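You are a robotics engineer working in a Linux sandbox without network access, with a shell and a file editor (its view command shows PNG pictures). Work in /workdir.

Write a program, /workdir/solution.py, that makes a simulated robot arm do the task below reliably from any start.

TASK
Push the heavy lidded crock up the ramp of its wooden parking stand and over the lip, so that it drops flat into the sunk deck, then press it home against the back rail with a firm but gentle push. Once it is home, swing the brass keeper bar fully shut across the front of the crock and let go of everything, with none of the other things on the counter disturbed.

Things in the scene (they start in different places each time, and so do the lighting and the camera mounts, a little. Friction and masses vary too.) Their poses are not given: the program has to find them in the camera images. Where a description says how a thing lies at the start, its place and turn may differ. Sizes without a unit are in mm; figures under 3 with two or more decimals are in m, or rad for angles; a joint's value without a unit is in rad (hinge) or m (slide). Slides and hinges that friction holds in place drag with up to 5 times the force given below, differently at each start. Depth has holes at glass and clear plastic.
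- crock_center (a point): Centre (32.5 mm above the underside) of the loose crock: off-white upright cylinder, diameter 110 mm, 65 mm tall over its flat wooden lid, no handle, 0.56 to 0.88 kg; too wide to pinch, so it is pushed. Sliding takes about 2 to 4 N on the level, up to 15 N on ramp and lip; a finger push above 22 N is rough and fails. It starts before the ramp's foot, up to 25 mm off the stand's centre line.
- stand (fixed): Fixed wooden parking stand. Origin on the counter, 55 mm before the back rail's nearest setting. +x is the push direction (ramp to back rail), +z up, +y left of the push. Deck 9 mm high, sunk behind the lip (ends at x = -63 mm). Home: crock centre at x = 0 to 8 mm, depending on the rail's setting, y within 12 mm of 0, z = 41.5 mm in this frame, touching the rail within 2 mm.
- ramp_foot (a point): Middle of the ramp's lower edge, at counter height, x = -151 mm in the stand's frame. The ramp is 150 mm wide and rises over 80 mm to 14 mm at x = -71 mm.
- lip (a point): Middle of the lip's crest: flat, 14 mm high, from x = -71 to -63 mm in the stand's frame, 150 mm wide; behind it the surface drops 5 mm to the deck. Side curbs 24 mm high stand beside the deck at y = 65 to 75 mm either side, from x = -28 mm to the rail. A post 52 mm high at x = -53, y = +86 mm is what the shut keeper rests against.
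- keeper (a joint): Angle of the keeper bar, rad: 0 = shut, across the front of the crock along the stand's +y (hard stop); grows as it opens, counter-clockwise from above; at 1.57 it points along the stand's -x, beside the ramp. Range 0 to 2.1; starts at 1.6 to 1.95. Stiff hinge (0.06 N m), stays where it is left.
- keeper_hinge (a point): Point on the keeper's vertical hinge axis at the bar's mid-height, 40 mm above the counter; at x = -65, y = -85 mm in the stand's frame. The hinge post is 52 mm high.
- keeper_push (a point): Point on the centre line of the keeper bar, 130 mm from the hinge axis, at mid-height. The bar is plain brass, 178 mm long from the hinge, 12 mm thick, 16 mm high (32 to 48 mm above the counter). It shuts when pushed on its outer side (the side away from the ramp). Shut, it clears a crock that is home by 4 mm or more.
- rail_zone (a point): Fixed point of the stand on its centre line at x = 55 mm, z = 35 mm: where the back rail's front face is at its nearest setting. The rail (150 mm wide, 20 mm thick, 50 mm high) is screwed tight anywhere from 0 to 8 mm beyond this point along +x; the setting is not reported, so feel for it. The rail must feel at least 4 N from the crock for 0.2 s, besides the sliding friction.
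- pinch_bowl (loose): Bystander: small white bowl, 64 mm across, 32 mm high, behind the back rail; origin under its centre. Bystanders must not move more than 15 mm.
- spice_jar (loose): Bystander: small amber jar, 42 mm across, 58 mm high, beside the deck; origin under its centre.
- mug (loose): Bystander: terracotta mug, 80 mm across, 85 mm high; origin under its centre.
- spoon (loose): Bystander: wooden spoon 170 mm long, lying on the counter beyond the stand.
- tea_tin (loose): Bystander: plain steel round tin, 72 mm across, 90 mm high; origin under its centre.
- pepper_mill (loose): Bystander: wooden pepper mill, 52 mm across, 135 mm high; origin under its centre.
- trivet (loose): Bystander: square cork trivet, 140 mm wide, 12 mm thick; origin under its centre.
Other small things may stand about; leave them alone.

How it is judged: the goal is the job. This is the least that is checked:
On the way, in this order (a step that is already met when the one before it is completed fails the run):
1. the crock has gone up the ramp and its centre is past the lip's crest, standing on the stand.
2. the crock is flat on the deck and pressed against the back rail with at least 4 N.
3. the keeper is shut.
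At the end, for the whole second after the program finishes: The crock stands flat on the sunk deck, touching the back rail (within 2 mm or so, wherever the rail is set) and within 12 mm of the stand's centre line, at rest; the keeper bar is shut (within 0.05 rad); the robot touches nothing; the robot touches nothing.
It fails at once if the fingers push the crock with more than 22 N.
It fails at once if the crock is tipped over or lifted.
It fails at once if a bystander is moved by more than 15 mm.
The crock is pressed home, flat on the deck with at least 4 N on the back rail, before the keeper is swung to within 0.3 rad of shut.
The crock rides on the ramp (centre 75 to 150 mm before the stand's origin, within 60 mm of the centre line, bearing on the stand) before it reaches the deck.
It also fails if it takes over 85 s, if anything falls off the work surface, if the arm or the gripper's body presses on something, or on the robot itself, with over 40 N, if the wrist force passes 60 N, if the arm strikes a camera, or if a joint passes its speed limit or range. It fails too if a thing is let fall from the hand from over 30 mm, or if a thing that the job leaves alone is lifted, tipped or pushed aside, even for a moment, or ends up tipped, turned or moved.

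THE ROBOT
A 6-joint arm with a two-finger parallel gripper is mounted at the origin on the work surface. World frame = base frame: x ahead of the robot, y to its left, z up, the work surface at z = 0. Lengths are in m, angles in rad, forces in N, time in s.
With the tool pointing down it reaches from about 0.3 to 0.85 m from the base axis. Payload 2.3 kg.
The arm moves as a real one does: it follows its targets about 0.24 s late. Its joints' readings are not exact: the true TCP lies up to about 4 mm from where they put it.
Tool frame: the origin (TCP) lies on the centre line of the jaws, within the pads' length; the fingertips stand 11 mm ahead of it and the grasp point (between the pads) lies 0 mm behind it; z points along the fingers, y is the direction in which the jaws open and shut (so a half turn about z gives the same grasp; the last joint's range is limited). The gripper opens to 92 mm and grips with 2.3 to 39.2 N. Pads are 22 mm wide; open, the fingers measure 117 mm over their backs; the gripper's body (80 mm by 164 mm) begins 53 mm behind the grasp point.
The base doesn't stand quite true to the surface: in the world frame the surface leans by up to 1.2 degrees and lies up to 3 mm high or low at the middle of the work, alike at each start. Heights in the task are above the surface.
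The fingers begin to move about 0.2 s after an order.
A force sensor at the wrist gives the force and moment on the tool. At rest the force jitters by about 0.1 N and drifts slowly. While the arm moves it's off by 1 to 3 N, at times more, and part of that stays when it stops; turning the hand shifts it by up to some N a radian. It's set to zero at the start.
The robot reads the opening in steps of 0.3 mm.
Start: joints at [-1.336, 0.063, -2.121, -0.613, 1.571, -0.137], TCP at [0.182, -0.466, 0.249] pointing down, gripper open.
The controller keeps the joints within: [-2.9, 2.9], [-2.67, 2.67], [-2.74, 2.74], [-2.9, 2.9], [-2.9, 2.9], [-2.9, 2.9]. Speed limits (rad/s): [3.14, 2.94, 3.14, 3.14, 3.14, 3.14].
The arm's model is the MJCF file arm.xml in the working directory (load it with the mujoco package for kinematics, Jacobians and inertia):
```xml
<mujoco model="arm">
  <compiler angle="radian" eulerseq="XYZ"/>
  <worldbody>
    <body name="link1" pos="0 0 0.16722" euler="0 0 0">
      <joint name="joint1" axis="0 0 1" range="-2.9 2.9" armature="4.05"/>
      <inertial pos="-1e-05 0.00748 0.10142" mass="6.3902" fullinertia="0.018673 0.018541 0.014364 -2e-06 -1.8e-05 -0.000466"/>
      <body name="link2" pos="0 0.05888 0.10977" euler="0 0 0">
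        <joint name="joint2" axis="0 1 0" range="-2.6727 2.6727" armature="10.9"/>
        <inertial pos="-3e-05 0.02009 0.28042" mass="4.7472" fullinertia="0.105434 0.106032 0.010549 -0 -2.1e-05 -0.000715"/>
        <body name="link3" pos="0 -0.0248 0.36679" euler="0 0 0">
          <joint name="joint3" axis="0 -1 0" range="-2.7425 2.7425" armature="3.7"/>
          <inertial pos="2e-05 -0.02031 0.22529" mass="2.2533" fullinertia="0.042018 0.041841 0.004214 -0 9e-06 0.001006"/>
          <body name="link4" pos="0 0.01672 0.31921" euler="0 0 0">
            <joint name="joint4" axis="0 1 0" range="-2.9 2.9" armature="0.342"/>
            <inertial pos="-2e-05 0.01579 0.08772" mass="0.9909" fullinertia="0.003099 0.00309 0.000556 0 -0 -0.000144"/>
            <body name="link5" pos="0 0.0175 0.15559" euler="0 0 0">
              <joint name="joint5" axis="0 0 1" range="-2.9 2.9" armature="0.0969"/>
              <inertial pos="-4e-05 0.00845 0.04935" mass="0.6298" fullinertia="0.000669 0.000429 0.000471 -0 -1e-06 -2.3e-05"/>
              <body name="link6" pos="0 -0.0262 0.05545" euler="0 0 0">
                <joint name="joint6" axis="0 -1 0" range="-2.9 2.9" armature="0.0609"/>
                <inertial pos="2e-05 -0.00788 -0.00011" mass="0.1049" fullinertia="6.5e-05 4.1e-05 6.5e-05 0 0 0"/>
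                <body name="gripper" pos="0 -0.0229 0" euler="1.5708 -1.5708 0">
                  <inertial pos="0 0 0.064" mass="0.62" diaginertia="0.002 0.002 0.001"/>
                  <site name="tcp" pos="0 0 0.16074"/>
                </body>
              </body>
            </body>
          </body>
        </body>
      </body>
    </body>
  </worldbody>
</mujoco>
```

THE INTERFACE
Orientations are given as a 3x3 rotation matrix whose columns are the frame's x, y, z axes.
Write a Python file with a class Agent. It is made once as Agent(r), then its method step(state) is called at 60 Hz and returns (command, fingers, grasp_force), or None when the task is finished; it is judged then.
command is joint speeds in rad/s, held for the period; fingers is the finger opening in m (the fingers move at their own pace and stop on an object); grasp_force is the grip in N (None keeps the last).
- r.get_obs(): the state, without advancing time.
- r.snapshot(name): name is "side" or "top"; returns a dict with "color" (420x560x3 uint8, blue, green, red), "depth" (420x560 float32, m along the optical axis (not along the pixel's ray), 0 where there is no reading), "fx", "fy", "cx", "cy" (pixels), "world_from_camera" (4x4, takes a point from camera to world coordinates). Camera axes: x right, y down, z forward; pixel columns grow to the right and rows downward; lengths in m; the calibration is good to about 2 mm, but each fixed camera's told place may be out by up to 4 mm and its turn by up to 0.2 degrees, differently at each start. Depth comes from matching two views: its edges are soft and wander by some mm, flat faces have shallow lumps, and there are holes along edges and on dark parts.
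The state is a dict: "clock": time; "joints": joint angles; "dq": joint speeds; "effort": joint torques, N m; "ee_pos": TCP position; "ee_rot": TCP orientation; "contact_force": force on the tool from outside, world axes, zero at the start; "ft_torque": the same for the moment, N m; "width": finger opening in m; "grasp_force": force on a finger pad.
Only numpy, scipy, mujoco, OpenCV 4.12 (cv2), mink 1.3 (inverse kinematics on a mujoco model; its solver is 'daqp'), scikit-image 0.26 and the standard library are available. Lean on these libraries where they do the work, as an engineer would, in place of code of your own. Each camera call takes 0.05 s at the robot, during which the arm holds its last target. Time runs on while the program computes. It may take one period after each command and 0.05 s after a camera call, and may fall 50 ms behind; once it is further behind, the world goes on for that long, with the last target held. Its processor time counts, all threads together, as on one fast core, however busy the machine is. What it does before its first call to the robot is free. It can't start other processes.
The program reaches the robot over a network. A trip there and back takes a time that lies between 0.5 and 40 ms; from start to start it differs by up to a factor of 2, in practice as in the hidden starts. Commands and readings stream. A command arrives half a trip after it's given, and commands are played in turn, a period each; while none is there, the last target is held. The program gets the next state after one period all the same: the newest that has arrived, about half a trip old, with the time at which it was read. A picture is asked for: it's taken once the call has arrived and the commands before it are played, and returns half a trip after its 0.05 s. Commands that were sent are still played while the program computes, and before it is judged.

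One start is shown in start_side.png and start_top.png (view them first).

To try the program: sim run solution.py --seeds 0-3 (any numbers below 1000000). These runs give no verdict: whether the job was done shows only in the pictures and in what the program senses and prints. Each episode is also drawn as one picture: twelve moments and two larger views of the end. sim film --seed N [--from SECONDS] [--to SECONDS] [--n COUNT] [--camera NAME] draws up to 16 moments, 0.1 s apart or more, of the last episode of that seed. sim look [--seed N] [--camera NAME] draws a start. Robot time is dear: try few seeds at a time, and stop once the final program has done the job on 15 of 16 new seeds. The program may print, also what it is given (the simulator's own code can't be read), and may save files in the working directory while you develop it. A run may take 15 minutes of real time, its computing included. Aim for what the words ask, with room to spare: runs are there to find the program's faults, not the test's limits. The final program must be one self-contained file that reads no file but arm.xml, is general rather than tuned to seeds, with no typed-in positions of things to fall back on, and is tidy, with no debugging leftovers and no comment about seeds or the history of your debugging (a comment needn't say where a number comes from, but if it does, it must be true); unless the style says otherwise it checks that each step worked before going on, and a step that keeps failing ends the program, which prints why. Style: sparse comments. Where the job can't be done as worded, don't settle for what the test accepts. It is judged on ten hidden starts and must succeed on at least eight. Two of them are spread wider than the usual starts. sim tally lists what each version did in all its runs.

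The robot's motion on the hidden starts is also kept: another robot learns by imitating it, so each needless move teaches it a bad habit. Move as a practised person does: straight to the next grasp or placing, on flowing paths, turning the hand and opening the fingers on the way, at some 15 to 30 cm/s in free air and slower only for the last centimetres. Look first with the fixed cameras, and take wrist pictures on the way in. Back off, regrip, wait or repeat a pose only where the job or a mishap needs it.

View /workdir/start_side.png

View /workdir/start_top.png

```bash
cd /workdir; ls -la; cat arm.xml | head -50; sim --help; nproc; python -V
```

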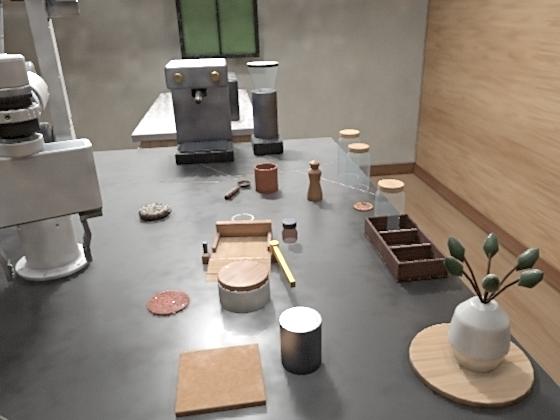

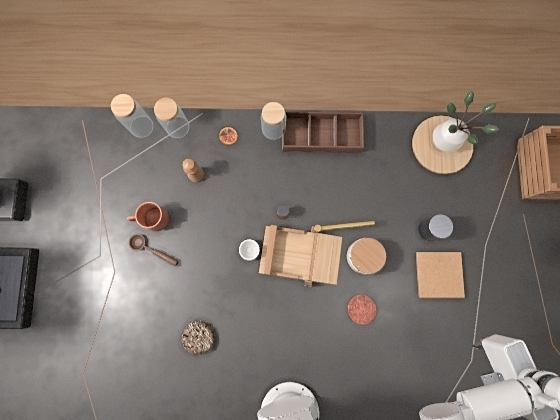

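```text
total 616
drwxr-xr-x  3 agent agent   4096 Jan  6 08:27 .
drwxr-xr-x 23 root  root    4096 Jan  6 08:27 ..
-rw-r--r--  1 agent agent   2093 Jan  1  1970 arm.xml
drwxr-xr-x  2 agent agent   4096 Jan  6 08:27 pics
-rw-r--r--  1 agent agent 302324 Jan  1  1970 start_side.png
-rw-r--r--  1 agent agent 310115 Jan  1  1970 start_top.png
<mujoco model="arm">
  <compiler angle="radian" eulerseq="XYZ"/>
  <worldbody>
    <body name="link1" pos="0 0 0.16722" euler="0 0 0">
      <joint name="joint1" axis="0 0 1" range="-2.9 2.9" armature="4.05"/>
      <inertial pos="-1e-05 0.00748 0.10142" mass="6.3902" fullinertia="0.018673 0.018541 0.014364 -2e-06 -1.8e-05 -0.000466"/>
      <body name="link2" pos="0 0.05888 0.10977" euler="0 0 0">
        <joint name="joint2" axis="0 1 0" range="-2.6727 2.6727" armature="10.9"/>
        <inertial pos="-3e-05 0.02009 0.28042" mass="4.7472" fullinertia="0.105434 0.106032 0.010549 -0 -2.1e-05 -0.000715"/>
        <body name="link3" pos="0 -0.0248 0.36679" euler="0 0 0">
          <joint name="joint3" axis="0 -1 0" range="-2.7425 2.7425" armature="3.7"/>
          <inertial pos="2e-05 -0.02031 0.22529" mass="2.2533" fullinertia="0.042018 0.041841 0.004214 -0 9e-06 0.001006"/>
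          <body name="link4" pos="0 0.01672 0.31921" euler="0 0 0">
            <joint name="joint4" axis="0 1 0" range="-2.9 2.9" armature="0.342"/>
            <inertial pos="-2e-05 0.01579 0.08772" mass="0.9909" fullinertia="0.003099 0.00309 0.000556 0 -0 -0.000144"/>
            <body name="link5" pos="0 0.0175 0.15559" euler="0 0 0">
              <joint name="joint5" axis="0 0 1" range="-2.9 2.9" armature="0.0969"/>
              <inertial pos="-4e-05 0.00845 0.04935" mass="0.6298" fullinertia="0.000669 0.000429 0.000471 -0 -1e-06 -2.3e-05"/>
              <body name="link6" pos="0 -0.0262 0.05545" euler="0 0 0">
                <joint name="joint6" axis="0 -1 0" range="-2.9 2.9" armature="0.0609"/>
                <inertial pos="2e-05 -0.00788 -0.00011" mass="0.1049" fullinertia="6.5e-05 4.1e-05 6.5e-05 0 0 0"/>
                <body name="gripper" pos="0 -0.0229 0" euler="1.5708 -1.5708 0">
                  <inertial pos="0 0 0.064" mass="0.62" diaginertia="0.002 0.002 0.001"/>
                  <site name="tcp" pos="0 0 0.16074"/>
                </body>
              </body>
            </body>
          </body>
        </body>
      </body>
    </body>
  </worldbody>
</mujoco>usage: sim [-h] {run,look,film,tally} ...

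positional arguments:
  {run,look,film,tally}

options:
  -h, --help            show this help message and exit
4
Python 3.13.15
```

```bash
cd /workdir; sim run --help; sim look --help; sim film --help; mkdir -p data; cat > grab.py <<'E'
import numpy as np, pickle, time
class Agent:
    def __init__(s,r):
        s.r=r
        d={n:r.snapshot(n) for n in ('top','side')}
        d['top2']=r.snapshot('top'); d['side2']=r.snapshot('side')
        d['obs']=r.get_obs()
        pickle.dump(d,open('data/g_%d.pkl'%(time.time()*1000),'wb'))
        print(d['obs']); 
        for n in ('top','side'): print({k:v for k,v in d[n].items() if k not in('color','depth')})
    def step(s,st): return None
E
sim run grab.py --seeds 0-7; ls data pics
```

```text
usage: sim run [-h] [--seeds SEEDS] [--film] program

positional arguments:
  program

options:
  -h, --help     show this help message and exit
  --seeds SEEDS
  --film
usage: sim look [-h] [--seed SEED] [--camera CAMERA]

options:
  -h, --help       show this help message and exit
  --seed SEED
  --camera CAMERA
usage: sim film [-h] [--seed SEED] [--from START] [--to STOP] [--n N]
                [--camera CAMERA]

options:
  -h, --help       show this help message and exit
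  --seed SEED
  --from START
  --to STOP
  --n N
  --camera CAMERA
seed 0: ran (1.52 s)
  peaks (forces smoothed over 0.04 s; joint_speed as a share of its limit): {'wrist_N': 0.01, 'joint_speed': 0.0}
  printed:
    {'clock': 0.2167, 'joints': array([-1.33599412,  0.06393665, -2.12154704, -0.61258727,  1.57081008,
           -0.13699847]), 'dq': array([ 1.16284677e-05, -8.29895698e-05, -4.28633286e-04,  6.87953393e-04,
           -8.53962418e-05,  1.07418381e-04]), 'effort': array([-1.04049431e-01, -1.57224532e+01,  1.36316727e+01, -3.68847565e+00,
           -5.41444620e-03,  3.29022764e-03]), 'ee_pos': array([ 0.18154747, -0.4653458 ,  0.24865841]), 'ee_rot': array([[ 3.63293162e-01, -9.31674757e-01, -4.75208670e-04],
           [-9.31672559e-01, -3.63293349e-01,  2.04566301e-03],
           [-2.07853274e-03, -3.00436506e-04, -9.99997795e-01]]), 'contact_force': array([-0.0266136 ,  0.04930814, -0.00986378]), 'ft_torque': array([ 0.00190964, -0.00134117,  0.0012181 ]), 'grasp_force': 0.0, 'width': 0.091945}
    {'fx': 394.41267226759305, 'fy': 394.41267226759305, 'cx': 276.5156064177598, 'cy': 207.67363265206643, 'world_from_camera': array([[-0.005958  , -0.98259452,  0.18566774,  0.37706091],
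           [-0.99992912,  0.00394022, -0.01123479,  0.03479011],
           [ 0.01030768, -0.18572152, -0.98254835,  1.24037563],
           [ 0.        ,  0.        ,  0.        ,  1.        ]])}
    {'fx': 463.79661767714896, 'fy': 463.79661767714896, 'cx': 289.0593371298156, 'cy': 214.90720403563026, 'world_from_camera': array([[ 0.99263885, -0.02555727,  0.11838473,  0.46348281],
           [-0.11870808, -0.39909789,  0.90919154, -1.06713532],
           [ 0.02401064, -0.91655207, -0.39919392,  0.53377676],
           [ 0.        ,  0.        ,  0.        ,  1.        ]])}
seed 1: ran (1.52 s)
  peaks (forces smoothed over 0.04 s; joint_speed as a share of its limit): {'wrist_N': 0.01, 'joint_speed': 0.0}
  printed:
    {'clock': 0.225, 'joints': array([-1.33600327,  0.06393171, -2.1215357 , -0.61254432,  1.57080881,
           -0.13700372]), 'dq': array([ 0.00012728,  0.00061175,  0.00021197, -0.00103491,  0.00012959,
           -0.00056247]), 'effort': array([-1.01472861e-01, -1.57183561e+01,  1.36370727e+01, -3.69113645e+00,
           -3.35184062e-03,  4.30237665e-03]), 'ee_pos': array([ 0.18154192, -0.46534323,  0.24865715]), 'ee_rot': array([[ 3.63289503e-01, -9.31676180e-01, -4.82629831e-04],
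           [-9.31673926e-01, -3.63289698e-01,  2.07130604e-03],
           [-2.10512094e-03, -3.02830111e-04, -9.99997738e-01]]), 'contact_force': array([-0.03211158, -0.05723367, -0.09277654]), 'ft_torque': array([ 0.00043739, -0.01243111, -0.009555  ]), 'grasp_force': 0.0, 'width': 0.091945}
    {'fx': 394.41267226759305, 'fy': 394.41267226759305, 'cx': 276.5156064177598, 'cy': 207.67363265206643, 'world_from_camera': array([[-0.02029967, -0.98111594,  0.19235238,  0.36084536],
           [-0.9997744 ,  0.01871733, -0.01004   ,  0.04448996],
           [ 0.00625008, -0.1925128 , -0.98127456,  1.26338789],
           [ 0.        ,  0.        ,  0.        ,  1.        ]])}
    {'fx': 463.79661767714896, 'fy': 463.79661767714896, 'cx': 289.0593371298156, 'cy': 214.90720403563026, 'world_from_camera': array([[ 0.99124497, -0.06391538,  0.11553454,  0.46244245],
           [-0.13159785, -0.407052  ,  0.90387536, -1.05212786],
           [-0.01074297, -0.91116601, -0.41189938,  0.54888859],
           [ 0.        ,  0.        ,  0.        ,  1.        ]])}
seed 2: ran (1.52 s)
  peaks (forces smoothed over 0.04 s; joint_speed as a share of its limit): {'wrist_N': 0.01, 'joint_speed': 0.0}
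  printed:
    {'clock': 0.2167, 'joints': array([-1.33600676,  0.06393858, -2.12154999, -0.61256706,  1.57080059,
           -0.13701771]), 'dq': array([-0.00013396, -0.00035919, -0.00062655, -0.00043851, -0.00011455,
           -0.00084717]), 'effort': array([-8.69526286e-02, -1.57248336e+01,  1.36295461e+01, -3.68017791e+00,
           -9.80337529e-03, -7.87704313e-03]), 'ee_pos': array([ 0.18153838, -0.46534324,  0.2486518 ]), 'ee_rot': array([[ 3.63299296e-01, -9.31672357e-01, -4.90250518e-04],
           [-9.31670109e-01, -3.63299508e-01,  2.06786770e-03],
           [-2.10468295e-03, -2.94503127e-04, -9.99997742e-01]]), 'contact_force': array([-0.01973144,  0.07178823,  0.05046402]), 'ft_torque': array([-0.00429379, -0.01740427,  0.00076102]), 'grasp_force': 0.0, 'width': 0.091945}
    {'fx': 394.41267226759305, 'fy': 394.41267226759305, 'cx': 276.5156064177598, 'cy': 207.67363265206643, 'world_from_camera': array([[ 0.01190684, -0.98215497,  0.18769612,  0.37030003],
           [-0.99929511, -0.01837111, -0.03273819,  0.0619611 ],
           [ 0.03560216, -0.187174  , -0.9816814 ,  1.26800153],
           [ 0.        ,  0.        ,  0.        ,  1.        ]])}
    {'fx': 463.79661767714896, 'fy': 463.79661767714896, 'cx': 289.0593371298156, 'cy': 214.90720403563026, 'world_from_camera': array([[ 0.99077838, -0.03567832,  0.13071061,  0.45866596],
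           [-0.13324985, -0.43136997,  0.89228046, -1.05009592],
           [ 0.02454956, -0.90146936, -0.43214617,  0.57067272],
           [ 0.        ,  0.        ,  0.        ,  1.        ]])}
seed 3: ran (1.52 s)
  peaks (forces smoothed over 0.04 s; joint_speed as a share of its limit): {'wrist_N': 0.01, 'joint_speed': 0.0}
  printed:
    {'clock': 0.225, 'joints': array([-1.33599173,  0.06392555, -2.1215242 , -0.61255717,  1.57080553,
           -0.13701307]), 'dq': array([ 2.80570743e-04,  2.13909569e-04, -1.28156602e-04, -7.47018678e-04,
           -9.75039329e-05, -8.02992053e-04]), 'effort': array([-9.06979431e-02, -1.57386888e+01,  1.36362429e+01, -3.68406848e+00,
           -3.71441451e-03, -1.09890865e-03]), 'ee_pos': array([ 0.18154835, -0.4653485 ,  0.24866832]), 'ee_rot': array([[ 3.63308987e-01, -9.31668584e-01, -4.78753562e-04],
           [-9.31666396e-01, -3.63309182e-01,  2.04087988e-03],
           [-2.07535924e-03, -2.95431397e-04, -9.99997803e-01]]), 'contact_force': array([-0.07210563, -0.16688453, -0.09975897]), 'ft_torque': array([ 0.00736524,  0.0157179 , -0.01169233]), 'grasp_force': 0.0, 'width': 0.091945}
    {'fx': 394.41267226759305, 'fy': 394.41267226759305, 'cx': 276.5156064177598, 'cy': 207.67363265206643, 'world_from_camera': array([[ 0.02313933, -0.98670976,  0.16083665,  0.38462322],
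           [-0.99973064, -0.02312675,  0.00195047,  0.04583149],
           [ 0.00179508, -0.16083846, -0.98697911,  1.26743364],
           [ 0.        ,  0.        ,  0.        ,  1.        ]])}
    {'fx': 463.79661767714896, 'fy': 463.79661767714896, 'cx': 289.0593371298156, 'cy': 214.90720403563026, 'world_from_camera': array([[ 0.99171252, -0.02938842,  0.1250704 ,  0.44307991],
           [-0.1263402 , -0.39987576,  0.90782021, -1.04520231],
           [ 0.02333322, -0.91609808, -0.40027473,  0.53307932],
           [ 0.        ,  0.        ,  0.        ,  1.        ]])}
seed 4: ran (1.53 s)
  peaks (forces smoothed over 0.04 s; joint_speed as a share of its limit): {'wrist_N': 0.01, 'joint_speed': 0.0}
  printed:
    {'clock': 0.2333, 'joints': array([-1.33598918,  0.06391154, -2.12154072, -0.61256652,  1.57079505,
           -0.13698494]), 'dq': array([-1.31149946e-04, -6.71688093e-04, -4.19577128e-04, -2.11032870e-04,
           -1.11780439e-04, -5.27178351e-05]), 'effort': array([-8.92019950e-02, -1.57283653e+01,  1.36399012e+01, -3.69577948e+00,
           -2.07610257e-02,  9.45424238e-03]), 'ee_pos': array([ 0.18154643, -0.46534451,  0.24866944]), 'ee_rot': array([[ 3.63285151e-01, -9.31677874e-01, -4.87351382e-04],
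           [-9.31675702e-01, -3.63285367e-01,  2.03178215e-03],
           [-2.07001410e-03, -2.84062843e-04, -9.99997817e-01]]), 'contact_force': array([ 0.07551798,  0.01961582, -0.06437982]), 'ft_torque': array([ 0.00202449, -0.00208905,  0.00305136]), 'grasp_force': 0.0, 'width': 0.091945}
    {'fx': 394.41267226759305, 'fy': 394.41267226759305, 'cx': 276.5156064177598, 'cy': 207.67363265206643, 'world_from_camera': array([[ 0.01454246, -0.98049477,  0.19600644,  0.36295781],
           [-0.99987823, -0.01315028,  0.00840231,  0.03247045],
           [-0.00566088, -0.19610476, -0.98056661,  1.26546353],
           [ 0.        ,  0.        ,  0.        ,  1.        ]])}
    {'fx': 463.79661767714896, 'fy': 463.79661767714896, 'cx': 289.0593371298156, 'cy': 214.90720403563026, 'world_from_camera': array([[ 0.99641483, -0.02112156,  0.08192296,  0.47764587],
           [-0.08331638, -0.41315059,  0.90684341, -1.07958253],
           [ 0.01469257, -0.91041774, -0.41342915,  0.563592  ],
           [ 0.        ,  0.        ,  0.        ,  1.        ]])}
seed 5: ran (1.53 s)
  peaks (forces smoothed over 0.04 s; joint_speed as a share of its limit): {'wrist_N': 0.01, 'joint_speed': 0.0}
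  printed:
    {'clock': 0.2333, 'joints': array([-1.33600789,  0.06390758, -2.12154598, -0.61257007,  1.5708024 ,
           -0.1370103 ]), 'dq': array([ 3.93823876e-04, -1.80440401e-04, -3.74410219e-05, -2.82288344e-04,
            6.56037122e-04, -4.40442450e-04]), 'effort': array([-9.30615771e-02, -1.57282215e+01,  1.36311248e+01, -3.68254643e+00,
           -5.15534883e-03,  6.76199537e-05]), 'ee_pos': array([ 0.18153894, -0.46534637,  0.24866967]), 'ee_rot': array([[ 3.63291357e-01, -9.31675458e-01, -4.79645306e-04],
           [-9.31673289e-01, -3.63291557e-01,  2.03130687e-03],
           [-2.06676985e-03, -2.91083508e-04, -9.99997822e-01]]), 'contact_force': array([0.0754991 , 0.03538546, 0.02431757]), 'ft_torque': array([-0.00698744, -0.00759584,  0.00752826]), 'grasp_force': 0.0, 'width': 0.091945}
    {'fx': 394.41267226759305, 'fy': 394.41267226759305, 'cx': 276.5156064177598, 'cy': 207.67363265206643, 'world_from_camera': array([[-0.014901  , -0.98345379,  0.18054529,  0.37170278],
           [-0.99960558,  0.01035322, -0.02610542,  0.0563009 ],
           [ 0.02380425, -0.18086307, -0.98322017,  1.25346562],
           [ 0.        ,  0.        ,  0.        ,  1.        ]])}
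    {'fx': 463.79661767714896, 'fy': 463.79661767714896, 'cx': 289.0593371298156, 'cy': 214.90720403563026, 'world_from_camera': array([[ 0.99050396, -0.06336372,  0.12201206,  0.44583458],
           [-0.13713527, -0.39215764,  0.90961877, -1.05446059],
           [-0.00978887, -0.91771315, -0.39712309,  0.55157378],
           [ 0.        ,  0.        ,  0.        ,  1.        ]])}
seed 6: ran (1.52 s)
  peaks (forces smoothed over 0.04 s; joint_speed as a share of its limit): {'wrist_N': 0.01, 'joint_speed': 0.0}
  printed:
    {'clock': 0.225, 'joints': array([-1.3360019 ,  0.06391932, -2.12154692, -0.61255673,  1.57083681,
           -0.13701253]), 'dq': array([-4.09915302e-05,  2.03311405e-04,  2.49164486e-04, -7.39335382e-04,
            1.49779881e-04, -1.03288636e-03]), 'effort': array([-9.79212450e-02, -1.57298649e+01,  1.36274135e+01, -3.68601459e+00,
           -6.63871028e-03, -3.93812038e-03]), 'ee_pos': array([ 0.18154794, -0.46534018,  0.24866061]), 'ee_rot': array([[ 3.63299011e-01, -9.31672488e-01, -4.52245519e-04],
           [-9.31670258e-01, -3.63299143e-01,  2.06461551e-03],
           [-2.08784587e-03, -3.28729071e-04, -9.99997766e-01]]), 'contact_force': array([0.04466592, 0.05722407, 0.05970344]), 'ft_torque': array([ 0.01377195, -0.00114184,  0.00611489]), 'grasp_force': 0.0, 'width': 0.091945}
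    {'fx': 394.41267226759305, 'fy': 394.41267226759305, 'cx': 276.5156064177598, 'cy': 207.67363265206643, 'world_from_camera': array([[ 0.00955326, -0.98545689,  0.16965684,  0.39944618],
           [-0.99991281, -0.01096107, -0.00736327,  0.02986058],
           [ 0.0091158 , -0.16957171, -0.98547569,  1.2549562 ],
           [ 0.        ,  0.        ,  0.        ,  1.        ]])}
    {'fx': 463.79661767714896, 'fy': 463.79661767714896, 'cx': 289.0593371298156, 'cy': 214.90720403563026, 'world_from_camera': array([[ 9.94525619e-01,  6.42850048e-04,  1.04491049e-01,
             4.64339626e-01],
           [-9.57075418e-02, -3.95742990e-01,  9.13360582e-01,
            -1.06686060e+00],
           [ 4.19387542e-02, -9.18361080e-01, -3.93515016e-01,
             5.45728165e-01],
           [ 0.00000000e+00,  0.00000000e+00,  0.00000000e+00,
             1.00000000e+00]])}
seed 7: ran (1.53 s)
  peaks (forces smoothed over 0.04 s; joint_speed as a share of its limit): {'wrist_N': 0.01, 'joint_speed': 0.0}
  printed:
    {'clock': 0.2333, 'joints': array([-1.33600376,  0.06392599, -2.12153851, -0.61255533,  1.57077637,
           -0.13703105]), 'dq': array([ 4.10799576e-05,  5.87751483e-05,  2.64167481e-04, -2.33655480e-04,
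           -3.95185603e-05,  1.78407791e-04]), 'effort': array([-9.58043461e-02, -1.57218514e+01,  1.36289104e+01, -3.65874402e+00,
           -2.25496840e-03, -1.27960029e-02]), 'ee_pos': array([ 0.1815354 , -0.46534623,  0.24866097]), 'ee_rot': array([[ 3.63314523e-01, -9.31666408e-01, -5.10948676e-04],
           [-9.31664191e-01, -3.63314783e-01,  2.05023199e-03],
           [-2.09576749e-03, -2.68846474e-04, -9.99997768e-01]]), 'contact_force': array([-0.00120201, -0.04419324,  0.08099921]), 'ft_torque': array([ 0.00514472, -0.00662271, -0.01691122]), 'grasp_force': 0.0, 'width': 0.091945}
    {'fx': 394.41267226759305, 'fy': 394.41267226759305, 'cx': 276.5156064177598, 'cy': 207.67363265206643, 'world_from_camera': array([[ 0.02771509, -0.98010405,  0.19653988,  0.36066868],
           [-0.99961334, -0.02673255,  0.00765081,  0.03653797],
           [-0.00224457, -0.19667593, -0.98046598,  1.24569385],
           [ 0.        ,  0.        ,  0.        ,  1.        ]])}
    {'fx': 463.79661767714896, 'fy': 463.79661767714896, 'cx': 289.0593371298156, 'cy': 214.90720403563026, 'world_from_camera': array([[ 0.991514  , -0.06603488,  0.11197942,  0.44602476],
           [-0.12927663, -0.41010542,  0.90282949, -1.07173351],
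           [-0.01369487, -0.9096444 , -0.41516203,  0.55210184],
           [ 0.        ,  0.        ,  0.        ,  1.        ]])}
8 run
data:
g_1799224064256.pkl
g_1799224064291.pkl
g_1799224064321.pkl
g_1799224064330.pkl
g_1799224067611.pkl
g_1799224067612.pkl
g_1799224067622.pkl
g_1799224067635.pkl

pics:
```

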